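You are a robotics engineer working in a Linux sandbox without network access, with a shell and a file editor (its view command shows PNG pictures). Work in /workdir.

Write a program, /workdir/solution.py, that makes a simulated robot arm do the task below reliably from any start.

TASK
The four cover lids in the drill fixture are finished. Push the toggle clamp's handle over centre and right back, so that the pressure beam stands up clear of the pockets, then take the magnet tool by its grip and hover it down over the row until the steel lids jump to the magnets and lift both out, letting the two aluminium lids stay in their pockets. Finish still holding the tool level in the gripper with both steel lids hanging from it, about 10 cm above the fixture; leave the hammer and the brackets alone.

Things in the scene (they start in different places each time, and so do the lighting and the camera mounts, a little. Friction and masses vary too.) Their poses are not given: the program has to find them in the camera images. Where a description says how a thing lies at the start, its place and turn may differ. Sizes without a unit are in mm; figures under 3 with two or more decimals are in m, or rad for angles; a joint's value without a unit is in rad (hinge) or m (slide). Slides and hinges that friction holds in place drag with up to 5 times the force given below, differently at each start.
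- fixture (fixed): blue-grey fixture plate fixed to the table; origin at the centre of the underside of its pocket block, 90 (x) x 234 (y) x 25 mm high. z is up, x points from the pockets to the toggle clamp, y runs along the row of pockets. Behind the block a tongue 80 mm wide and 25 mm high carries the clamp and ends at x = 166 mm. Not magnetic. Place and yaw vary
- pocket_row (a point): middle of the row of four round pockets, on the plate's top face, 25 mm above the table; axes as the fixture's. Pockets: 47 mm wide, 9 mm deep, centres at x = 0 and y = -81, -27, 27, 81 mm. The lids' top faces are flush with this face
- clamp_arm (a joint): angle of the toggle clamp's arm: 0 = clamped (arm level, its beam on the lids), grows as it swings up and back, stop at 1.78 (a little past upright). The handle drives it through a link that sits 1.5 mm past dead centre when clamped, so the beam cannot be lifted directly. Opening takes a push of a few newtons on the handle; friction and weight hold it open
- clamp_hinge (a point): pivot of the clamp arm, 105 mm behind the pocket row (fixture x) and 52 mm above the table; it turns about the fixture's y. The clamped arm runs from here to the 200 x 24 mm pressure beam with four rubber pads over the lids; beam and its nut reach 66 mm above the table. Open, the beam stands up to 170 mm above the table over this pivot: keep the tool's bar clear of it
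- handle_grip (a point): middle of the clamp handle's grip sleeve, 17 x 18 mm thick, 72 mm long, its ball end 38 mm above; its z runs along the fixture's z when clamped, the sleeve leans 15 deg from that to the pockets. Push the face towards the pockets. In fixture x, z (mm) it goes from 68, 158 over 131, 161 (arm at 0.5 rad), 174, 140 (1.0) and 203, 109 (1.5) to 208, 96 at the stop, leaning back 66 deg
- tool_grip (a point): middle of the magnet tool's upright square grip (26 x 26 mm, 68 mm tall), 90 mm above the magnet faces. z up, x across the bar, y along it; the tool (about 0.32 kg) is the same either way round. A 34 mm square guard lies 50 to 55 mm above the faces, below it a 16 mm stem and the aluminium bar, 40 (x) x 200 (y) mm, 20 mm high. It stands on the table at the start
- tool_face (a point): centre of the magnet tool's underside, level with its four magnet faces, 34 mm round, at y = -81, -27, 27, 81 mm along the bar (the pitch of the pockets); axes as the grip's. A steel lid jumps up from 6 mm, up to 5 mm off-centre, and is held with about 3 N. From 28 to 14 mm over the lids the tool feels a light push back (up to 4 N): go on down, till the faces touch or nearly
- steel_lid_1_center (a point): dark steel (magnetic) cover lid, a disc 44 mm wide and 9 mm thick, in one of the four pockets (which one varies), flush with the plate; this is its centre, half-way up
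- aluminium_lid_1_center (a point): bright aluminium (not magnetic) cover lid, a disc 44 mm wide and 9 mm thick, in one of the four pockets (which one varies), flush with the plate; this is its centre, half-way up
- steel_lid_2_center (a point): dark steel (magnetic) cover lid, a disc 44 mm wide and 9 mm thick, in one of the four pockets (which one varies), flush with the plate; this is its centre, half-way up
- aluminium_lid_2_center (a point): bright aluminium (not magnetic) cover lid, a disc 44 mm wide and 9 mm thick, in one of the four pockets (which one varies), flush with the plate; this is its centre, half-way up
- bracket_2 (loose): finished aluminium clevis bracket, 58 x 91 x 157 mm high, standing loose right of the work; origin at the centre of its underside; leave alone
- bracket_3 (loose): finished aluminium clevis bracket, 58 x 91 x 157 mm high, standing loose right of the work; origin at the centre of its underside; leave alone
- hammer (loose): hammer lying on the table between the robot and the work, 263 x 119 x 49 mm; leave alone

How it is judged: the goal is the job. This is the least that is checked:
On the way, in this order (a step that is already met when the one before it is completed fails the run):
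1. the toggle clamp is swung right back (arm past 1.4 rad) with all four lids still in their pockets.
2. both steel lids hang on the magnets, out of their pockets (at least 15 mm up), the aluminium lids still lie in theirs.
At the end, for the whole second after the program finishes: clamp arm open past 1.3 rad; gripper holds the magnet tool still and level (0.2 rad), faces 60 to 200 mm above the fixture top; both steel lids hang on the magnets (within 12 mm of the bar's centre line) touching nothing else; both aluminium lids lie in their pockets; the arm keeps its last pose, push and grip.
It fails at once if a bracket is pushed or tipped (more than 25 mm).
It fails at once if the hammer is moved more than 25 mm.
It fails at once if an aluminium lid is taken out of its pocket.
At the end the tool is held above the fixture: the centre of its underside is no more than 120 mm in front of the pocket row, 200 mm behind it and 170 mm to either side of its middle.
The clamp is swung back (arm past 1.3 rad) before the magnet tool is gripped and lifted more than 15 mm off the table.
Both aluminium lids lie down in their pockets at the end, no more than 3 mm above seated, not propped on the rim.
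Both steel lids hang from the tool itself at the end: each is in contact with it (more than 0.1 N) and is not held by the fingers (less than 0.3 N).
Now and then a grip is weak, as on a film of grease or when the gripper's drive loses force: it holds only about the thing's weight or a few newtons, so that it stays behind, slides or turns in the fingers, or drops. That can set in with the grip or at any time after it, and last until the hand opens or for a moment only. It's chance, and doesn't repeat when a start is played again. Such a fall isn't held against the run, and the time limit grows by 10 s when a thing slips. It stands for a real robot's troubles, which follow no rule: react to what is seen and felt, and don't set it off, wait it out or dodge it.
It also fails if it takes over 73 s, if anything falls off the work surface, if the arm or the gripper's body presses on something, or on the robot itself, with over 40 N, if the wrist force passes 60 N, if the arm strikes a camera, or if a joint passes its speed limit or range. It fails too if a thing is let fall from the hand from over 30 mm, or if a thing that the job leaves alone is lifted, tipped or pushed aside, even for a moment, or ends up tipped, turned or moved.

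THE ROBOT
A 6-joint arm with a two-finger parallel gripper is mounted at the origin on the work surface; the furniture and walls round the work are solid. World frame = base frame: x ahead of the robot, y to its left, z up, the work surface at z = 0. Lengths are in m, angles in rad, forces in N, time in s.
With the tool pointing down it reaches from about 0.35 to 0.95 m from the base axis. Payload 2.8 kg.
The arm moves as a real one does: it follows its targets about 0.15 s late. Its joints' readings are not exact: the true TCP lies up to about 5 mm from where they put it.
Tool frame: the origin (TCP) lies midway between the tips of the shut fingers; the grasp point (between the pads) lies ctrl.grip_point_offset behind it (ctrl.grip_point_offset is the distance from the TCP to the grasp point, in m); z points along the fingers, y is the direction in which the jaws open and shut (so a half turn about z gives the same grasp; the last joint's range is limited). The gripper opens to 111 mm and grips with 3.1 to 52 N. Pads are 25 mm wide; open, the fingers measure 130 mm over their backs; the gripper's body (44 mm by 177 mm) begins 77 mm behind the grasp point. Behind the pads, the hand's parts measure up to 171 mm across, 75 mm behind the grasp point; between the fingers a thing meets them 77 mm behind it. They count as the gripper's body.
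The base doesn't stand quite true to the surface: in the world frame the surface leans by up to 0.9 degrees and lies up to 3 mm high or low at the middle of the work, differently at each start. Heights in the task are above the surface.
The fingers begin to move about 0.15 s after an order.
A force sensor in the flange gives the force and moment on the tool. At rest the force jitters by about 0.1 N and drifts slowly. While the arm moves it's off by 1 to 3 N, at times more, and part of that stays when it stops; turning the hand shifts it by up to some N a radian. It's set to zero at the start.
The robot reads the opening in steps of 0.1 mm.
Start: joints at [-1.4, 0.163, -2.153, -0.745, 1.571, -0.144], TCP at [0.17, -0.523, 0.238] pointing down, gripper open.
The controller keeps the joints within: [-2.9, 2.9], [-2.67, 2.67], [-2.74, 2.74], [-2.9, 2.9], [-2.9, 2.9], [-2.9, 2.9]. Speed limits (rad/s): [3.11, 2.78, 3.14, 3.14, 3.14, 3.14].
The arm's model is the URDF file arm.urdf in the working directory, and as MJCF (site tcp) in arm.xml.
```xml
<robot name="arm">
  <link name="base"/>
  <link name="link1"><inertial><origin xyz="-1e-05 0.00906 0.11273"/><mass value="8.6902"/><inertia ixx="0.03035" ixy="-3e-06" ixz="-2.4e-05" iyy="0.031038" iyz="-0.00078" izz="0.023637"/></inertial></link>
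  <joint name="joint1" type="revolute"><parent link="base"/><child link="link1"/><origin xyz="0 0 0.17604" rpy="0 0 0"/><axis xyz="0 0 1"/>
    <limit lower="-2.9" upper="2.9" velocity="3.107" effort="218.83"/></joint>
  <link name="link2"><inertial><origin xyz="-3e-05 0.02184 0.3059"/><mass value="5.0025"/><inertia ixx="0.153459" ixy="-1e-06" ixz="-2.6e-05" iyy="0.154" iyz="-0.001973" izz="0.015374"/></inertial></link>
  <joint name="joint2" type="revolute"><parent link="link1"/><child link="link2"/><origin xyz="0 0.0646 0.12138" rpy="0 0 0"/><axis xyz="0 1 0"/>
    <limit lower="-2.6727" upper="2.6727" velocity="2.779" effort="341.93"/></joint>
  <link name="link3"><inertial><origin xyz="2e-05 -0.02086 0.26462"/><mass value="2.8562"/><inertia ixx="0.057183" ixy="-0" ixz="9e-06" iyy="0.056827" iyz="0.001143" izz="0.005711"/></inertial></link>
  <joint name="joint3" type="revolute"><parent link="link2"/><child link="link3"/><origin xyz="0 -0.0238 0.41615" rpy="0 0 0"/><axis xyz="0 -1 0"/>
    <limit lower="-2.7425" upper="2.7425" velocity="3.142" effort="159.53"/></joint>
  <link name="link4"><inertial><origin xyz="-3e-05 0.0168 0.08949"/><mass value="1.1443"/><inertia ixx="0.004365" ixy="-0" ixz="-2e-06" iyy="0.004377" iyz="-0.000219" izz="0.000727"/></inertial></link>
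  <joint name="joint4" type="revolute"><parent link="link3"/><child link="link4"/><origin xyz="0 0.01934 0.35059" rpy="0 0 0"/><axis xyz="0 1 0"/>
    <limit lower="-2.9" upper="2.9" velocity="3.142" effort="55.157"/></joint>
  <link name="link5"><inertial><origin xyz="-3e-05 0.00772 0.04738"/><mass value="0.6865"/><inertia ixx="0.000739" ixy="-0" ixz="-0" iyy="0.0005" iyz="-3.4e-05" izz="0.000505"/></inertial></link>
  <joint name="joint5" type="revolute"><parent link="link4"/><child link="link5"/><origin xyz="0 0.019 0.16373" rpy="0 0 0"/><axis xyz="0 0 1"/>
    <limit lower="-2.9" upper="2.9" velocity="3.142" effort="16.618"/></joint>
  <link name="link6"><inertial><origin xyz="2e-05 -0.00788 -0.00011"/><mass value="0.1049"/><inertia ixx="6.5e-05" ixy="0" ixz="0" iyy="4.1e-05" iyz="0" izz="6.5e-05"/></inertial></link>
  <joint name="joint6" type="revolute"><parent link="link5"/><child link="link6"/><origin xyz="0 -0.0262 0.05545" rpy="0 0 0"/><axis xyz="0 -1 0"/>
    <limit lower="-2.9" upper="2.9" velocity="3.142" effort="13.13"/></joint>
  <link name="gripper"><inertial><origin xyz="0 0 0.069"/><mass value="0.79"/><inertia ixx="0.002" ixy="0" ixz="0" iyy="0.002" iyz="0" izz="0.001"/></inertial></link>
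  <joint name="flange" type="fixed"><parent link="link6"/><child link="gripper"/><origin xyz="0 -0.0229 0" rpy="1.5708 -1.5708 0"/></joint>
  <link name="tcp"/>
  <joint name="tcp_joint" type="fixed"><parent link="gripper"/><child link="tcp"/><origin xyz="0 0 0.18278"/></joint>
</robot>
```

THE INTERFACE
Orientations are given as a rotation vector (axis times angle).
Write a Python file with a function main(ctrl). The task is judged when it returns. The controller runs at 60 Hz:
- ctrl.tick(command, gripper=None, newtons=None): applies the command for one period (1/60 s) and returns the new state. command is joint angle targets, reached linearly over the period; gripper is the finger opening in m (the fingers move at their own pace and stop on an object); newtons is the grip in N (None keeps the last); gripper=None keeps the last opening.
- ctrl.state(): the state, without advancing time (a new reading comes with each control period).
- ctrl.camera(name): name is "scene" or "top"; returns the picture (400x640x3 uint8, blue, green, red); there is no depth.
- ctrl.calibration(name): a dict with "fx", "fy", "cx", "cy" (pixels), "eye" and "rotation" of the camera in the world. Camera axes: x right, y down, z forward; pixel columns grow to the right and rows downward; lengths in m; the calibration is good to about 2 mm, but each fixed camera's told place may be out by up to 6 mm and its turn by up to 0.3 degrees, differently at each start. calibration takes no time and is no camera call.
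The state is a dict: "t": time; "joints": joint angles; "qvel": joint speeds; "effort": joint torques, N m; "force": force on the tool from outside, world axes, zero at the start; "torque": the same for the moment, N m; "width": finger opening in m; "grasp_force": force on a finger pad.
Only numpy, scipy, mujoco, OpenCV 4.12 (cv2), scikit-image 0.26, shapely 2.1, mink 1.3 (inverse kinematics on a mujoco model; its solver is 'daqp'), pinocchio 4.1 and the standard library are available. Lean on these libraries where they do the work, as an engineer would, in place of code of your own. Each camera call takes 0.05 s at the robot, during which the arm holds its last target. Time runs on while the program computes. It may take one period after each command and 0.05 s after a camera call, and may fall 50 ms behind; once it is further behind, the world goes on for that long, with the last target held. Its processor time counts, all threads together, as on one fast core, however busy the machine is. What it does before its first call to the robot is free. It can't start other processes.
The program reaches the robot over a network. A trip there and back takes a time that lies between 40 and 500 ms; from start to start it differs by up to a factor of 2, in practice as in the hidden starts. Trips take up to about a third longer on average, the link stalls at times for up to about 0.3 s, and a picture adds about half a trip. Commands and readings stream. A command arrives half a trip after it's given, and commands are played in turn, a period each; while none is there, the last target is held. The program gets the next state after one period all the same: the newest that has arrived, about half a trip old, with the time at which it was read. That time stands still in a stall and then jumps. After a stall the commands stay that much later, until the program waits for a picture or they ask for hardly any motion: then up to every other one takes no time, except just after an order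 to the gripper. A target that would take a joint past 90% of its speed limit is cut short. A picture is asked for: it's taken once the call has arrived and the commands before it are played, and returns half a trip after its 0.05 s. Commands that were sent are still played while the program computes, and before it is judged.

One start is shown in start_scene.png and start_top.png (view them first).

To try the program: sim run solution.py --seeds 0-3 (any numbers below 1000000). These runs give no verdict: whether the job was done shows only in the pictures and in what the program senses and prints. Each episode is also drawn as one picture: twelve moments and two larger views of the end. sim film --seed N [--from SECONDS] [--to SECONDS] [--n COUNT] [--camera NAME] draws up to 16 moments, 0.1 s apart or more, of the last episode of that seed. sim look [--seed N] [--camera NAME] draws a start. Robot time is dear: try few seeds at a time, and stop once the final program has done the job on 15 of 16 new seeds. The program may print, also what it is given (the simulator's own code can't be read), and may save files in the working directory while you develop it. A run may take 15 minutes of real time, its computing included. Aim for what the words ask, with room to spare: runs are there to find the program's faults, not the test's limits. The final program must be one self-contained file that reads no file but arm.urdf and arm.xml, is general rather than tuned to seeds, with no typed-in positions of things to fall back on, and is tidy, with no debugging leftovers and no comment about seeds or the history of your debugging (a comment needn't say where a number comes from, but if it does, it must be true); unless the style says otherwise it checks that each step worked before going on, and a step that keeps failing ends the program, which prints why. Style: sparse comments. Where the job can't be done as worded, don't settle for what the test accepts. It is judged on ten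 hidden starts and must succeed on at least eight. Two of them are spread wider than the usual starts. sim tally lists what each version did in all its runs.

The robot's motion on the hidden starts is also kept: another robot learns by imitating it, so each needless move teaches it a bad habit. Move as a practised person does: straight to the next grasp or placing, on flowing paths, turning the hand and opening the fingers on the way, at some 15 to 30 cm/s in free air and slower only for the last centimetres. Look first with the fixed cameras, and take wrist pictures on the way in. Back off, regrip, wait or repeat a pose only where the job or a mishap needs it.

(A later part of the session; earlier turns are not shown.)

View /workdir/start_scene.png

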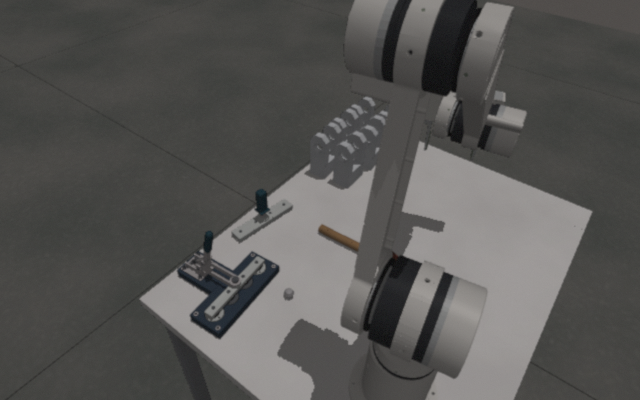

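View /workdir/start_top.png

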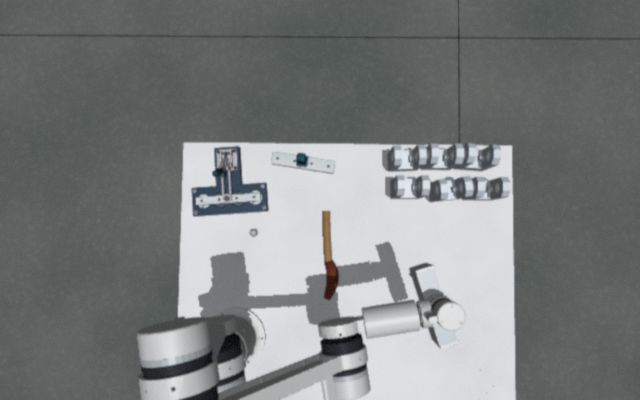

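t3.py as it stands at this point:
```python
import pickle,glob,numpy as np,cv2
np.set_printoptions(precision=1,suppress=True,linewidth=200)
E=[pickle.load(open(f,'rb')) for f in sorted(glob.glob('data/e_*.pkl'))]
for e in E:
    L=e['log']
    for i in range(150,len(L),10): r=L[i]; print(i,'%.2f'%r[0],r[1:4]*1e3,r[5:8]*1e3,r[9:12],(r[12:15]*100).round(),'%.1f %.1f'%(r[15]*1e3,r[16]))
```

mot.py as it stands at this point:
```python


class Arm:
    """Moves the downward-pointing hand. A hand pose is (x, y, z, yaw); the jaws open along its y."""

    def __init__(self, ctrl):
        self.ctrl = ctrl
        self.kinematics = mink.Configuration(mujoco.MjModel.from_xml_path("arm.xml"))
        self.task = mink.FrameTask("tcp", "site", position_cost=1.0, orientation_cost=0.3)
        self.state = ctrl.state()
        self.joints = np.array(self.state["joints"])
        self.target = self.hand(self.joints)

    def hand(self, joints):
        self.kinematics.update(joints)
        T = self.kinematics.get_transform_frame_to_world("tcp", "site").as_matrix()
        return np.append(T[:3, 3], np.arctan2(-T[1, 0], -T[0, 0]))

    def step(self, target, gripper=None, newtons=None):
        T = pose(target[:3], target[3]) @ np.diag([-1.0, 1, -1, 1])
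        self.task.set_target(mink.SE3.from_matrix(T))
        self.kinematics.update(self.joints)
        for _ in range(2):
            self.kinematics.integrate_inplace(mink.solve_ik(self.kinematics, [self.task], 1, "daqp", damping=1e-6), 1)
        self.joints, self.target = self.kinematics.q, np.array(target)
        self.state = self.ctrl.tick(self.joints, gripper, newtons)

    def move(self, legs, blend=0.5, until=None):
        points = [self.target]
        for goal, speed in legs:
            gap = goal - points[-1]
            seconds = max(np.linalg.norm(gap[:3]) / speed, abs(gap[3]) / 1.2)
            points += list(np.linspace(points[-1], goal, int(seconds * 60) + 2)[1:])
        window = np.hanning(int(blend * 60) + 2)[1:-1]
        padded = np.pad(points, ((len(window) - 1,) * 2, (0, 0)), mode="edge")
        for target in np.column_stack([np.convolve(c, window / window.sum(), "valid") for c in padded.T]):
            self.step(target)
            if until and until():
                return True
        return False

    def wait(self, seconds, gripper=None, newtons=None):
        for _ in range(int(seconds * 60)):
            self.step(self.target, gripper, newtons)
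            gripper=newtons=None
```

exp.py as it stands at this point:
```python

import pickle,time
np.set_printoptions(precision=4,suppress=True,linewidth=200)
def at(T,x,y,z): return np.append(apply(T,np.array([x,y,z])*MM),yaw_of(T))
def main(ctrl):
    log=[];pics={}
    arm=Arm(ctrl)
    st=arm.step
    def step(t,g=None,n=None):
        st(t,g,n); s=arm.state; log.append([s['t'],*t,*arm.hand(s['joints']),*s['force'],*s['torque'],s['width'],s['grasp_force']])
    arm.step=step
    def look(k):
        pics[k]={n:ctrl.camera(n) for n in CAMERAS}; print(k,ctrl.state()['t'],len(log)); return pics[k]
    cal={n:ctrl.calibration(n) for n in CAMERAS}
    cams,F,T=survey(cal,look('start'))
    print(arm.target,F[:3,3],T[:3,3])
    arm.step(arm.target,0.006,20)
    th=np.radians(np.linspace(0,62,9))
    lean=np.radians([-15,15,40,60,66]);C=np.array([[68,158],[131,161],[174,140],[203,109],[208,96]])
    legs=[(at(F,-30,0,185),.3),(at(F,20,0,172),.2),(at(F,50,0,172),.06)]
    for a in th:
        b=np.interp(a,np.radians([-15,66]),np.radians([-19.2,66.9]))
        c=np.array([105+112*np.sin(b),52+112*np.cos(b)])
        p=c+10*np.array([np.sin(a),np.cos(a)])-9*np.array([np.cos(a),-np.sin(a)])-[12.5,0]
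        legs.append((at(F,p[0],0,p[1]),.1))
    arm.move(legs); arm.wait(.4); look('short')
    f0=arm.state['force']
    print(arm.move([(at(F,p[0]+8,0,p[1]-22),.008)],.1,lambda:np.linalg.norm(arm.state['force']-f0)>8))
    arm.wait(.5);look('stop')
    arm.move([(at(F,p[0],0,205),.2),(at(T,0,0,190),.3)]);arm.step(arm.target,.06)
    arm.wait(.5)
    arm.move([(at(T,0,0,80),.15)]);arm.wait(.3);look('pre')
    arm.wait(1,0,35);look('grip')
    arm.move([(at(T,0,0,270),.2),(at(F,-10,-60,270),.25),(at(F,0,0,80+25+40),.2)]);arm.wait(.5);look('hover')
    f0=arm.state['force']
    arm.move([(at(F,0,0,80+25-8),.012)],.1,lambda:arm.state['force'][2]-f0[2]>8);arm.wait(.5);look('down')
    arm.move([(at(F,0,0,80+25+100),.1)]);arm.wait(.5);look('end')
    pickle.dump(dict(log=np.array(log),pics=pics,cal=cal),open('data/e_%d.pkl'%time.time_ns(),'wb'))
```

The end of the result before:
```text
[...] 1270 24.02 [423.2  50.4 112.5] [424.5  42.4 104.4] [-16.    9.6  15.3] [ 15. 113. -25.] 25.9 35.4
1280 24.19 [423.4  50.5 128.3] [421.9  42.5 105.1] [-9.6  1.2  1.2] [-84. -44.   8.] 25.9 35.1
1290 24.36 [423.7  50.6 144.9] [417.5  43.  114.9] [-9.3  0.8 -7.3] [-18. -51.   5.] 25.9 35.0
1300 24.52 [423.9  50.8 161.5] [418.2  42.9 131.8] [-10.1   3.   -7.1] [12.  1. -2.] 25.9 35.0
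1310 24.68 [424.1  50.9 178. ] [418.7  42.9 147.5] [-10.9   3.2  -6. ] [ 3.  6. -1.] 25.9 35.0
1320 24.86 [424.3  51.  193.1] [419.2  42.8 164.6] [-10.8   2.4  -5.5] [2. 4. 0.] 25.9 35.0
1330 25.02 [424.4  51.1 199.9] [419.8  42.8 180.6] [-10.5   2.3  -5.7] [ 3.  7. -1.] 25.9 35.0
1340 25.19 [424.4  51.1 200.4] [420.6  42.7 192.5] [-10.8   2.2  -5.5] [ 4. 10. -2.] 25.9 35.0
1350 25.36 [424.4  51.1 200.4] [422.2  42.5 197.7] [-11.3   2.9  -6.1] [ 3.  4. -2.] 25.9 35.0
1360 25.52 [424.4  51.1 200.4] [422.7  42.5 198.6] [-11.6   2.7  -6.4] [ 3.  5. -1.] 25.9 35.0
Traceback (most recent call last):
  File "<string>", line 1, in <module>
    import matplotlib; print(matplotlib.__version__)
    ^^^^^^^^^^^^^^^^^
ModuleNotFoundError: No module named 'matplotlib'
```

```bash
cd /workdir; rm data/e_*; sed -i 's/np.arctan2(-T\[1, 0\], -T\[0, 0\])/yaw_of(T)/; s/np.diag(\[-1.0, 1, -1, 1\])/np.diag([1.0, -1, -1, 1])/' mot.py; sed -i "s/s\['grasp_force'\]\])/s['grasp_force'],*arm.joints,*s['joints']])/" exp.py; cat vis.py mot.py exp.py > run.py; sim run run.py --seeds 4-6; cat > t3.py <<'E'
import pickle,glob,numpy as np,cv2
np.set_printoptions(precision=1,suppress=True,linewidth=200)
E=[pickle.load(open(f,'rb')) for f in sorted(glob.glob('data/e_*.pkl'))]
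for e in E:
    L=e['log']
    for i in list(range(130,480,12))+list(range(len(L)-330,len(L),12)): r=L[i]; print(i,'%.2f'%r[0],r[1:4]*1e3,r[5:8]*1e3,r[9:12],(r[12:15]*100).round(),'%.1f %.1f'%(r[15]*1e3,r[16]))
rows=[]
for e in E:
    rows.append(np.hstack([e['pics'][k]['scene'][170:370,150:350]*1.5 for k in('short','stop','grip','hover','down','end')]))
    rows.append(np.hstack([e['pics'][k]['top'][100:250,150:350] for k in('short','stop','grip','hover','down','end')]))
cv2.imwrite('a.png',cv2.resize(np.vstack(rows),None,fx=1.6,fy=1.6,interpolation=cv2.INTER_CUBIC))
E
python t3.py
```

View /workdir/a.png

```text
seed 4: ran (25.95 s, 0.29 s of it while the program computed)
  peaks (forces smoothed over 0.04 s; joint_speed as a share of its limit): {'wrist_N': 31.8, 'joint_speed': 0.29}
  printed:
    start 0.2667 0
    [ 0.1702 -0.5225  0.2378 -1.256 ] [ 0.4118 -0.0925 -0.004 ] [ 0.4782 -0.4601 -0.0001]
    short 5.9333 305
    True
    stop 8.15 420
    pre 12.7667 679
    grip 14.0667 739
    hover 18.3 976
    down 22.3333 1200
    end 24.6167 1319
seed 5: ran (25.76 s, 0.27 s of it while the program computed)
  peaks (forces smoothed over 0.04 s; joint_speed as a share of its limit): {'wrist_N': 33.26, 'joint_speed': 0.27}
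  printed:
    start 0.4917 0
    [ 0.1702 -0.5225  0.2378 -1.256 ] [ 0.4271 -0.0972 -0.0028] [ 0.4952 -0.3663 -0.0025]
    short 6.2 305
    True
    stop 8.3083 411
    pre 12.6583 652
    grip 14.0167 712
    hover 17.9417 927
    down 22.075 1153
    end 24.4167 1273
seed 6: ran (26.12 s, 0.25 s of it while the program computed)
  peaks (forces smoothed over 0.04 s; joint_speed as a share of its limit): {'wrist_N': 48.91, 'joint_speed': 0.28}
  printed:
    start 0.2917 0
    [ 0.1702 -0.5225  0.2378 -1.256 ] [ 0.424  -0.0556 -0.0003] [ 0.5374 -0.2993 -0.0004]
    short 6.0833 312
    True
    stop 8.4333 432
    pre 12.7417 666
    grip 14.0917 726
    hover 18.0 940
    down 22.4083 1184
    end 24.7917 1306
seed 4 drawn, picture: /workdir/pics/film_17_4.png
seed 5 drawn, picture: /workdir/pics/film_17_5.png
seed 6 drawn, picture: /workdir/pics/film_17_6.png
3 run
130 2.71 [425.1 -55.  177.2] [ 358.3 -136.7  198.6] [-6.1 -0.2 -2.3] [ -3.  23. -10.] 6.0 0.0
142 2.92 [450.2 -55.5 171.8] [382.4 -80.4 187.8] [-8.5 -1.5 -2.8] [  1.  26. -16.] 6.0 0.0
154 3.12 [462.9 -55.8 171.2] [412.5 -56.9 180.7] [-7.6 -0.4  1. ] [ -1.  24. -18.] 6.0 0.0
166 3.32 [475.5 -56.2 171.3] [439.6 -53.9 171.8] [-7.5 -1.4  0. ] [ -4.  21. -17.] 6.0 0.0
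178 3.52 [492.7 -56.7 172. ] [458.3 -55.5 172.4] [-6.9 -2.5 -1.2] [ -4.  25. -18.] 6.0 0.1
190 3.72 [511.8 -57.3 172.8] [473.3 -56.6 173.7] [-10.2  -1.5   1.6] [ -5.  59. -18.] 6.0 0.9
202 3.92 [530.9 -57.9 172. ] [488.7 -56.8 172.8] [-11.2  -0.8   3.1] [ -2.  90. -17.] 6.0 1.8
214 4.12 [549.5 -58.4 168.3] [507.5 -57.3 173.1] [-11.9  -2.1   4.5] [-11.  90. -20.] 6.0 2.1
226 4.32 [567.4 -59.  161.8] [526.1 -57.8 172.4] [-11.2  -2.4   2.7] [-25.  86. -18.] 6.0 1.9
238 4.52 [584.  -59.5 152.5] [544.5 -58.3 168.9] [-12.   -3.6   0.2] [-28.  96. -19.] 6.0 1.6
250 4.72 [598.9 -60.1 140.8] [562.5 -58.8 162.9] [-11.9  -1.8  -0.4] [-16. 103. -20.] 6.0 1.4
262 4.92 [611.9 -60.5 127. ] [578.8 -59.2 153.8] [-9.  -2.3  2.4] [-25.  61. -19.] 6.0 1.5
274 5.12 [620.3 -60.8 115.7] [594.9 -59.7 142.3] [-9.7 -2.4 -1.2] [ -2.  91. -16.] 6.0 1.2
286 5.32 [621.8 -60.9 113.6] [608.4 -60.2 130.1] [-10.1  -1.1   0.4] [  5.  86. -18.] 6.0 1.1
298 5.52 [621.8 -60.9 113.6] [618.1 -60.6 117.1] [-9.3 -0.6  2. ] [ 12.  67. -15.] 6.0 0.9
310 5.72 [621.8 -60.9 113.6] [621.4 -60.8 113.5] [-9.1 -0.9  0.9] [ -2.  53. -15.] 6.0 0.5
322 6.28 [622.1 -60.9 112.6] [622.1 -61.  114. ] [-7.9 -1.7  0.2] [ -5.  29. -17.] 6.0 0.1
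334 6.47 [622.7 -60.9 111.1] [622.2 -61.  113.6] [-8.1 -1.6  1.7] [ -0.  28. -17.] 6.0 0.9
346 6.67 [623.2 -60.9 109.6] [623.  -61.2 111.7] [-7.  -0.9  2.1] [ 11.   4. -17.] 6.0 0.8
358 6.88 [623.7 -61.  108.1] [623.3 -61.3 110. ] [-6.4 -1.4  2.4] [  2.   1. -17.] 6.0 0.8
370 7.08 [624.2 -61.  106.6] [623.6 -60.7 108.3] [-7.7 -2.8  2.2] [-30.  15. -21.] 6.0 0.8
382 7.28 [624.8 -61.  105.1] [624.3 -60.8 106.8] [-6.7 -2.3  2.5] [-17.   5. -18.] 6.0 0.8
394 7.47 [625.3 -61.  103.6] [624.9 -60.9 105.5] [-7.6 -1.3  5.1] [  9.  23. -16.] 6.0 2.2
406 7.67 [625.6 -61.  102.7] [625.6 -61.  104.5] [-11.3   1.4  10.7] [ 57.  93. -13.] 6.0 5.6
418 7.87 [625.6 -61.  102.7] [626.1 -61.1 103.7] [-14.4   3.3  15.5] [ 94. 146. -10.] 6.0 8.1
430 8.07 [625.6 -61.  102.7] [626.2 -61.1 103.7] [-14.9   3.3  14.8] [ 97. 152. -12.] 6.0 8.2
442 8.61 [625.5 -61.  105. ] [626.2 -61.1 103.7] [-14.7   3.6  14.8] [ 96. 151. -10.] 6.0 8.2
454 8.82 [624.9 -60.9 128.3] [626.2 -61.1 103.8] [-15.6   3.4  13.9] [ 97. 163. -10.] 6.0 7.7
466 9.02 [623.7 -60.8 167.4] [623.5 -60.6 116.9] [-6.7 -0.1  0.4] [ -7.  22. -16.] 6.0 0.0
478 9.20 [617.9 -75.  196.3] [624.4 -60.8 153.4] [-7.3 -2.7  1.8] [ -5.  22. -17.] 6.0 0.0
976 18.62 [425.6 -54.9 138. ] [425.5 -54.8 140.4] [-7.5 -1.4 -3.7] [ -7.  23. -18.] 25.9 35.0
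988 18.82 [425.5 -54.9 135.6] [425.6 -54.8 138.2] [-7.4 -1.6 -3.2] [ -7.  22. -18.] 25.9 35.0
1000 19.00 [425.5 -54.9 133.2] [425.6 -54.8 136.1] [-7.7 -1.9 -3.2] [ -6.  11. -17.] 25.9 35.0
1012 19.21 [425.5 -54.9 130.8] [426.1 -55.  134.1] [-8.1 -1.4  1.5] [ -4.  29. -16.] 25.9 35.0
1024 19.41 [425.5 -55.  128.4] [425.6 -54.9 131.3] [-7.3 -1.7  0.6] [ -9.  19. -17.] 25.9 35.0
1036 19.62 [425.4 -55.  126. ] [425.7 -54.9 128.9] [-7.  -1.9  1.9] [ -7.  23. -16.] 25.9 35.0
1048 19.82 [425.4 -55.  123.6] [425.6 -54.8 126.3] [-7.2 -1.6  2.4] [ -5.  22. -16.] 25.9 35.0
1060 20.02 [425.4 -55.  121.2] [425.5 -54.8 123.9] [-7.4 -1.4  2.5] [ -8.  20. -17.] 25.9 35.0
1072 20.15 [425.3 -55.  118.8] [425.3 -54.7 122.1] [-7.1 -0.9  0.9] [ -7.  15. -17.] 25.9 35.0
1084 20.42 [425.3 -55.  116.4] [425.  -54.6 119.3] [-6.9 -1.3 -1.5] [ -9.  12. -18.] 25.9 35.0
1096 20.62 [425.3 -55.  114. ] [425.4 -54.8 118.8] [-8.2 -1.9 -1.7] [ -4.  22. -17.] 25.9 35.0
1108 20.82 [425.3 -55.  111.6] [425.1 -54.7 115.9] [-7.6 -2.2 -3.6] [ -8.  13. -17.] 25.9 35.0
1120 21.02 [425.2 -55.  109.2] [425.  -54.7 113.4] [-7.9 -1.8 -4.9] [ -6.  20. -17.] 25.9 35.0
1132 21.22 [425.2 -55.1 106.8] [425.2 -54.7 111.2] [-7.4 -1.3 -5.7] [ -0.  20. -15.] 25.9 35.0
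1144 21.42 [425.2 -55.1 104.4] [425.2 -54.7 108.9] [-7.5 -1.5 -5. ] [ -7.  22. -17.] 25.9 35.0
1156 21.62 [425.2 -55.1 102.6] [426.1 -55.  107.3] [-11.4   0.4  11.7] [ 26. 125. -21.] 25.9 35.0
1168 21.81 [425.2 -55.1 102.6] [428.1 -55.5 107.2] [-16.4   7.5  34.7] [197. 241. -25.] 25.9 35.0
1180 22.02 [425.2 -55.1 102.6] [429.7 -55.8 107.1] [-16.8   9.6  47.2] [241. 238. -22.] 25.9 35.0
1192 22.56 [425.2 -55.1 103.1] [429.8 -55.8 107.1] [-17.1   9.9  45.2] [246. 244. -22.] 25.9 35.0
1204 22.76 [425.3 -55.  112.4] [429.8 -55.8 107.1] [-17.1   9.7  45.1] [244. 244. -22.] 25.9 35.0
1216 22.97 [425.5 -54.9 131.4] [424.1 -54.2 107.6] [-4.9 -1.  -7.2] [-18. -61. -16.] 25.9 35.0
1228 23.16 [425.7 -54.8 151.1] [420.9 -53.2 122.1] [-7.7 -2.3 -6.5] [ -5.  -1. -16.] 25.9 35.0
1240 23.36 [425.9 -54.7 170.9] [421.6 -53.4 142.2] [-8.6 -1.5 -4.9] [ -7.  23. -17.] 25.9 35.0
1252 23.57 [426.2 -54.7 190.4] [422.  -53.5 162.4] [-7.3 -1.1 -4.7] [ -5.  19. -18.] 25.9 35.0
1264 23.77 [426.3 -54.6 203.1] [422.6 -53.7 181.7] [-8.3 -1.6 -5.3] [ -2.  18. -17.] 25.9 35.0
1276 23.97 [426.3 -54.6 204.6] [423.4 -54.  196.6] [-7.4 -1.9 -5.6] [ -3.  22. -16.] 25.9 35.0
1288 24.16 [426.3 -54.6 204.6] [425.1 -54.6 202.1] [-7.4 -1.9 -5.1] [ -4.  19. -18.] 25.9 35.0
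1300 24.37 [426.3 -54.6 204.6] [425.7 -54.8 203.3] [-7.3 -1.3 -5.4] [  1.  17. -15.] 25.9 35.0
130 2.95 [444.4 -97.6 170.8] [ 397.8 -106.7  182.2] [-1.9 -3.7  0.7] [-18.  20.  18.] 6.0 0.0
142 3.14 [460.4 -98.6 169. ] [428.7 -96.9 173.4] [-3.3 -5.6  0.4] [-26.  17.  19.] 6.0 0.0
154 3.35 [472.2 -99.3 169. ] [452.  -97.7 168.6] [-2.4 -3.7  0.5] [-25.  19.  20.] 6.0 0.0
166 3.54 [ 487.3 -100.1  169.4] [468.1 -99.6 171.4] [-3.1 -4.3 -0.1] [-22.  25.  21.] 6.0 0.1
178 3.68 [ 506.2 -101.2  170.5] [ 477.5 -100.1  170.9] [-6.  -3.5  2.7] [-25.  75.  20.] 6.0 1.5
190 3.95 [ 525.2 -102.4  170.6] [ 498.6 -101.   170.3] [-9.  -4.   5.5] [-24. 118.  23.] 6.0 2.6
202 4.14 [ 544.1 -103.5  168.2] [ 515.9 -101.9  171.2] [-8.6 -3.6  3.4] [-15. 106.  21.] 6.0 2.6
214 4.35 [ 562.3 -104.5  162.9] [ 535.4 -102.9  169.5] [-6.4 -2.5  3.8] [ -0. 102.  24.] 6.0 2.5
226 4.55 [ 579.5 -105.6  154.9] [ 553.7 -103.9  165.1] [-8.5 -2.8  1.1] [ 14. 108.  24.] 6.0 2.2
238 4.74 [ 595.2 -106.5  144.2] [ 570.4 -104.7  158.3] [-7.4 -0.2  1.4] [ 25. 114.  25.] 6.0 2.0
250 4.95 [ 609.1 -107.4  131.3] [ 586.9 -105.5  147.9] [-5.9 -0.5  3.9] [32. 57. 25.] 6.0 2.3
262 5.14 [ 620.1 -108.1  117.6] [ 601.  -106.4  136.5] [-5.7 -0.4  2.7] [42. 94. 26.] 6.0 1.9
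274 5.35 [ 624.1 -108.3  112.1] [ 614.6 -107.6  122.6] [-6.9 -1.2  1. ] [ 12. 105.  23.] 6.0 1.8
286 5.55 [ 624.2 -108.3  111.9] [ 621.9 -108.1  112.4] [-6.2 -3.1  0.9] [ 2. 99. 21.] 6.0 1.7
298 5.75 [ 624.2 -108.3  111.9] [ 624.1 -108.5  112.1] [-5.1 -3.6  1.2] [-18.  69.  20.] 6.0 1.0
310 6.30 [ 624.3 -108.3  111.6] [ 624.4 -108.5  112.3] [-5.1 -4.8  1. ] [-34.  63.  19.] 6.0 0.9
322 6.49 [ 624.8 -108.4  110.1] [ 624.4 -108.4  112.3] [-5.  -5.   1.3] [-35.  61.  18.] 6.0 1.0
334 6.70 [ 625.4 -108.4  108.6] [ 625.1 -108.5  110.8] [-4.3 -4.3  3.8] [-30.  47.  21.] 6.0 1.8
346 6.89 [ 625.9 -108.4  107.1] [ 625.7 -108.5  109.3] [-3.2 -4.3  4.1] [-28.  20.  20.] 6.0 1.9
358 7.09 [ 626.4 -108.5  105.6] [ 626.3 -108.5  107.9] [-2.4 -4.3  5.1] [-26.  -3.  19.] 6.0 2.0
370 7.30 [ 627.  -108.5  104.1] [ 626.8 -108.6  106.3] [-1.6 -4.5  5.5] [-24. -18.  17.] 6.0 2.1
382 7.49 [ 627.4 -108.5  102.8] [ 627.6 -108.6  105.2] [-3.9 -3.1  9.6] [-3. 33. 20.] 6.0 4.7
394 7.70 [ 627.4 -108.5  102.8] [ 628.3 -108.7  104.2] [-8.  -2.7 15. ] [ 16. 102.  24.] 6.0 7.9
406 7.89 [ 627.4 -108.5  102.8] [ 628.4 -108.7  104.1] [-9.2 -2.4 15.5] [ 19. 117.  26.] 6.0 8.2
418 8.44 [ 627.4 -108.5  103.5] [ 628.4 -108.7  104.1] [-8.9 -2.4 15.3] [ 20. 120.  24.] 6.0 8.2
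430 8.63 [ 627.  -108.5  119.7] [ 628.4 -108.7  104.1] [-8.8 -2.5 15.2] [ 19. 118.  24.] 6.0 8.2
442 8.83 [ 626.  -108.3  156.7] [ 626.2 -108.   108.4] [-2.1 -3.6 -0.4] [-25.  17.  19.] 6.0 0.0
454 9.03 [ 621.5 -115.3  190.2] [ 625.9 -108.   141.6] [-3.1 -4.4 -0.5] [-25.  17.  19.] 6.0 0.0
466 9.23 [ 601.6 -154.9  198.3] [ 624.7 -108.9  179.3] [-3.2 -3.1  0.4] [-19.  14.  19.] 6.0 0.0
478 9.43 [ 575.1 -208.   195.6] [ 614.  -140.3  198.9] [-3.5 -2.7 -0.2] [-23.  14.  19.] 6.0 0.0
943 18.23 [428.1 -96.8 139.5] [428.3 -96.8 142.2] [-2.9 -4.2 -4.1] [-25.  17.  20.] 25.9 34.8
955 18.42 [428.1 -96.8 137.1] [428.2 -96.8 140.2] [-2.7 -4.  -3.5] [-26.  17.  18.] 25.9 34.8
967 18.62 [428.1 -96.8 134.7] [428.  -96.7 137.5] [-3.  -3.8 -3.2] [-21.  22.  18.] 25.9 34.8
979 18.82 [428.1 -96.8 132.3] [428.  -96.7 135.2] [-4.2 -3.9 -2.4] [-16.  52.  28.] 25.9 34.8
991 19.02 [428.1 -96.8 129.9] [428.4 -96.9 133.1] [-4.3 -3.9  0.3] [-31.  60.  30.] 25.9 34.8
1003 19.23 [428.  -96.8 127.5] [428.2 -96.8 130.5] [-3.3 -3.9 -0.4] [-24.  37.  22.] 25.9 34.8
1015 19.43 [428.  -96.8 125.1] [428.3 -96.8 128.3] [-3.4 -4.3  1.5] [-27.  38.  20.] 25.9 34.8
1027 19.63 [428.  -96.8 122.7] [428.2 -96.8 125.7] [-3.  -3.6  2.1] [-20.  35.  22.] 25.9 34.8
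1039 19.83 [428.  -96.8 120.3] [428.  -96.7 123.2] [-3.2 -4.2  1. ] [-27.  34.  22.] 25.9 34.8
1051 20.03 [428.  -96.8 117.9] [427.8 -96.6 120.5] [-3.1 -4.6 -0.6] [-25.  29.  23.] 25.9 34.8
1063 20.23 [427.9 -96.8 115.5] [427.8 -96.6 118.1] [-3.  -4.  -2.4] [-23.  26.  22.] 25.9 34.8
1075 20.43 [427.9 -96.8 113.1] [427.7 -96.6 115.8] [-3.4 -4.2 -3.7] [-24.  27.  22.] 25.9 34.8
1087 20.62 [427.9 -96.9 110.7] [427.7 -96.6 113.5] [-2.8 -4.2 -5.1] [-25.  23.  21.] 25.9 34.8
1099 20.82 [427.9 -96.9 108.3] [427.8 -96.6 111.1] [-3.9 -4.2 -5.3] [-21.  38.  26.] 25.9 34.8
1111 21.02 [427.9 -96.9 105.9] [427.9 -96.6 108.8] [-3.9 -4.2 -4.1] [-22.  41.  24.] 25.9 34.8
1123 21.23 [427.9 -96.9 103.7] [428.5 -96.9 106.9] [-6.  -2.2  8.4] [ 22. 118.  23.] 25.9 34.8
1135 21.42 [427.9 -96.9 103.7] [430.4 -97.6 106.8] [-12.1   1.6  30.2] [135. 240.  31.] 25.9 35.0
1147 21.63 [427.9 -96.9 103.7] [430.9 -97.9 106.8] [-10.8   0.7  29.4] [121. 217.  20.] 25.9 35.0
1159 22.18 [427.9 -96.9 103.9] [430.9 -97.9 106.8] [-11.    0.8  29. ] [122. 216.  20.] 25.9 35.0
1171 22.38 [427.9 -96.9 111. ] [430.9 -97.9 106.8] [-11.1   0.8  28.8] [121. 215.  19.] 25.9 35.0
1183 22.58 [428.1 -96.8 129.2] [427.8 -96.6 106.9] [-2.9 -4.6 -4. ] [-20.   9.  17.] 25.9 34.8
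1195 22.78 [428.2 -96.7 148.9] [423.5 -94.8 119.8] [-3.9 -3.9 -5.2] [-23.  44.  18.] 25.9 34.8
1207 22.98 [428.3 -96.7 168.6] [424.3 -95.1 139.4] [-3.  -3.2 -6.3] [-25.  15.  17.] 25.9 34.8
1219 23.18 [428.5 -96.6 188.1] [424.6 -95.2 158.5] [-3.3 -3.5 -6. ] [-28.  13.  20.] 25.9 34.8
1231 23.39 [428.6 -96.6 200.7] [425.1 -95.4 178.7] [-2.2 -4.1 -4.7] [-27.  15.  20.] 25.9 34.8
1243 23.58 [428.6 -96.6 202.2] [425.8 -95.8 193.5] [-4.5 -4.5 -5.7] [-27.  18.  19.] 25.9 34.8
1255 23.79 [428.6 -96.6 202.2] [427.5 -96.5 199.9] [-3.  -4.5 -5.6] [-30.  14.  18.] 25.9 34.8
1267 23.98 [428.6 -96.6 202.2] [427.9 -96.7 200.8] [-3.2 -4.4 -5.9] [-27.  16.  18.] 25.9 34.8
130 2.73 [429.2 -92.1 169.5] [392.3 -95.4 179.8] [ 6.1 -1.2  0.7] [ -0. -15.   6.] 6.0 0.0
142 2.94 [445.1 -93.8 167.8] [423.1 -91.5 169.9] [6.2 0.2 0. ] [ -5. -19.   4.] 6.0 0.0
154 3.14 [456.9 -95.  167.7] [442.3 -93.7 168.4] [ 5.4 -1.2  0.8] [ -6. -15.   4.] 6.0 0.0
166 3.34 [471.9 -96.6 168.2] [457.7 -95.8 170.6] [ 6.3 -2.7  1.4] [ -6. -14.   6.] 6.0 0.1
178 3.54 [490.7 -98.5 169.2] [472.  -96.9 169.4] [ 1.8 -1.6  3.7] [-1. 49.  7.] 6.0 1.9
190 3.73 [ 509.7 -100.5  169.4] [489.4 -98.5 169.6] [ 1.8 -1.9  6. ] [ 1. 68.  7.] 6.0 2.4
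202 3.93 [ 528.5 -102.5  167. ] [ 508.6 -100.5  170. ] [ 1.6 -1.5  5. ] [ 9. 58.  8.] 6.0 2.5
214 3.97 [ 546.7 -104.4  161.7] [ 511.7 -100.8  169.8] [ 1.4 -2.4  4.1] [ 7. 55.  7.] 6.0 2.5
226 4.34 [ 563.8 -106.3  153.7] [ 531.7 -102.7  165.9] [ 1.1 -2.3 -0.3] [-7. 73.  6.] 6.0 2.0
238 4.53 [ 579.4 -108.1  143. ] [ 545.9 -104.2  161.9] [ 2.6 -0.7  1.6] [17. 52.  8.] 6.0 2.1
250 4.73 [ 593.2 -109.7  130.1] [ 562.9 -106.   153.2] [ 5.9 -2.3  7. ] [  3. -10.   7.] 6.0 2.4
262 4.94 [ 604.2 -111.   116.5] [ 578.8 -107.7  141.9] [ 4.9 -1.1  5.7] [ 12. -22.   8.] 6.0 2.1
274 5.14 [ 608.1 -111.5  110.9] [ 592.6 -109.2  128.9] [6.5 0.5 4.9] [ 23. -36.   7.] 6.0 1.9
286 5.33 [ 608.2 -111.5  110.7] [ 602.7 -110.3  115.7] [ 7.  -0.7  4.1] [ 36. -41.   9.] 6.0 1.7
298 5.54 [ 608.2 -111.5  110.7] [ 606.7 -110.9  109.5] [4.4 0.1 1.7] [39.  9. 10.] 6.0 1.3
310 6.04 [ 608.4 -111.5  110.4] [ 608.3 -111.5  110.8] [ 5.8 -2.   0. ] [ -7. -17.   4.] 6.0 0.0
322 6.24 [ 608.9 -111.6  108.9] [ 608.5 -111.5  111. ] [ 5.5 -2.  -0.1] [ -5. -15.   4.] 6.0 0.0
334 6.43 [ 609.4 -111.6  107.4] [ 609.2 -111.7  109.7] [ 4.6 -1.5  2.4] [17. -4.  7.] 6.0 1.3
346 6.63 [ 609.9 -111.7  105.9] [ 609.9 -111.9  108. ] [ 6.5 -0.8  3.9] [ 29. -39.   8.] 6.0 1.5
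358 6.83 [ 610.5 -111.8  104.4] [ 610.3 -112.1  106.5] [ 7.5 -1.2  4. ] [ 14. -53.   7.] 6.0 1.5
370 7.03 [ 611.  -111.9  102.9] [ 610.6 -112.2  104.8] [ 7.3 -1.9  4.3] [  4. -56.   5.] 6.0 1.5
382 7.24 [ 611.5 -111.9  101.4] [ 611.1 -111.9  103. ] [ 6.5 -4.7  4.8] [-58. -35.   2.] 6.0 2.0
394 7.43 [ 611.8 -112.   100.5] [ 611.8 -112.1  102. ] [ 2.3 -3.6 10.6] [-40.  42.   3.] 6.0 5.5
406 7.63 [ 611.8 -112.   100.5] [ 612.3 -112.2  101.4] [-1.  -3.3 14.4] [-26.  99.   6.] 6.0 8.0
418 7.83 [ 611.8 -112.   100.5] [ 612.3 -112.2  101.4] [-1.1 -3.2 14.6] [-25. 105.   5.] 6.0 8.0
430 8.33 [ 611.8 -112.   102.8] [ 612.3 -112.2  101.4] [-1.1 -2.8 14.7] [-25. 105.   5.] 6.0 8.0
442 8.54 [ 611.1 -111.6  126. ] [ 612.3 -112.2  101.5] [-2.3 -3.  12.5] [-24. 123.   5.] 6.0 7.2
454 8.74 [ 609.9 -111.1  164.8] [ 609.3 -111.1  116.8] [ 5.7 -2.  -1.8] [ -6. -18.   4.] 6.0 0.0
466 8.94 [ 603.7 -125.   193.9] [ 610.1 -111.4  157.1] [ 7.6 -1.3 -1.2] [ -8. -18.   5.] 6.0 0.0
478 9.14 [ 585.7 -172.9  197.9] [ 606.  -119.6  188.3] [ 7.2 -2.   2.4] [  2. -22.   5.] 6.0 0.0
989 18.53 [412.9 -90.8 138.9] [413.1 -90.8 141.1] [ 6.3 -2.9 -4.4] [ -9. -16.   7.] 25.9 35.0
1001 18.73 [412.9 -90.8 136.5] [413.  -90.8 139.1] [ 5.8 -2.4 -4.6] [ -8. -15.   4.] 25.9 35.0
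1013 18.93 [412.9 -90.8 134.1] [412.9 -90.7 136.5] [ 5.5 -2.3 -3.8] [-5. -6.  4.] 25.9 35.0
1025 19.14 [412.9 -90.9 131.7] [412.9 -90.8 134.2] [ 4.8 -2.1 -3.2] [-4. 21.  7.] 25.9 35.0
1037 19.33 [412.9 -90.9 129.3] [413.2 -90.9 132.2] [ 4.8 -2.6  0.2] [-5. 15.  8.] 25.9 35.0
1049 19.53 [412.8 -90.9 126.9] [413.1 -90.8 129.7] [ 5.1 -2.1 -0.7] [-8. -2.  7.] 25.9 35.0
1061 19.73 [412.8 -91.  124.5] [413.2 -90.9 127.3] [ 5.  -2.2  0.7] [-5. -2.  4.] 25.9 35.0
1073 19.93 [412.8 -91.  122.1] [413.  -90.8 124.7] [ 5.3 -1.6  1.3] [-2. -4.  6.] 25.9 35.0
1085 20.14 [412.8 -91.  119.7] [412.9 -90.8 122.3] [ 5.7 -1.5  0.7] [-7. -5.  7.] 25.9 35.0
1097 20.32 [412.8 -91.1 117.3] [412.7 -90.7 119.8] [ 5.7 -2.5 -1.1] [ -7. -10.   6.] 25.9 35.0
1109 20.54 [412.7 -91.1 114.9] [412.6 -90.6 117.2] [ 5.5 -2.4 -2.6] [ -7. -11.   5.] 25.9 35.0
1121 20.73 [412.7 -91.1 112.5] [412.6 -90.6 114.8] [ 5.3 -2.3 -3.9] [ -6. -10.   5.] 25.9 35.0
1133 20.93 [412.7 -91.1 110.1] [412.6 -90.6 112.4] [ 5.  -2.2 -5.5] [-7. -8.  5.] 25.9 35.0
1145 21.14 [412.7 -91.2 107.7] [412.6 -90.6 110. ] [ 4.5 -1.8 -5.4] [-2.  6.  6.] 25.9 35.0
1157 21.33 [412.7 -91.2 105.3] [412.6 -90.6 107.7] [ 3.9 -2.  -5.7] [-4. 24.  4.] 25.9 35.0
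1169 21.54 [412.6 -91.2 102.9] [413.  -90.8 105.7] [1.4 1.1 4. ] [ 4. 95. -9.] 25.9 35.0
1181 21.73 [412.6 -91.2 102.9] [414.9 -91.6 105.6] [-4.4  3.5 28.4] [ 95. 230.  -3.] 25.9 35.0
1193 21.94 [412.6 -91.2 102.9] [415.3 -91.7 105.6] [-4.5  4.8 29.3] [129. 226.   1.] 25.9 35.0
1205 22.43 [412.7 -91.2 103. ] [415.3 -91.7 105.6] [-4.2  5.  28.8] [129. 227.   0.] 25.9 35.0
1217 22.64 [412.7 -91.1 109.1] [415.3 -91.7 105.6] [-4.7  4.9 28.6] [129. 226.   3.] 25.9 35.0
1229 22.83 [412.8 -90.9 127. ] [412.1 -90.5 105.8] [ 6.  -3.5 -3.4] [-52. -41.  10.] 25.9 35.0
1241 23.03 [413.  -90.7 146.9] [408.3 -88.8 119.4] [ 5.5 -2.5 -6.6] [-26.  -7.   4.] 25.9 35.0
1253 23.23 [413.2 -90.5 166.9] [409.2 -89.1 139.9] [ 5.6 -1.1 -5.7] [-10. -15.   6.] 25.9 35.0
1265 23.43 [413.3 -90.2 186.6] [409.5 -89.3 158.7] [ 6.4 -2.  -6.4] [ -9. -16.   6.] 25.9 35.0
1277 23.63 [413.4 -90.1 199.4] [409.9 -89.5 179. ] [ 5.8 -2.3 -7.3] [ -8. -17.   6.] 25.9 35.0
1289 23.84 [413.5 -90.  201. ] [410.7 -89.8 194. ] [ 6.  -1.8 -5.8] [ -8. -12.   5.] 25.9 35.0
1301 24.03 [413.5 -90.  201. ] [412.2 -90.4 198.6] [ 5.5 -1.9 -6.1] [ -8. -15.   7.] 25.9 35.0
1313 24.24 [413.5 -90.  201. ] [412.7 -90.7 199.7] [ 5.4 -1.9 -6.6] [ -8. -15.   6.] 25.9 35.0
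[ WARN:0@0.066] global loadsave.cpp:1063 imwrite_ Unsupported depth image for selected encoder is fallbacked to CV_8U.
```

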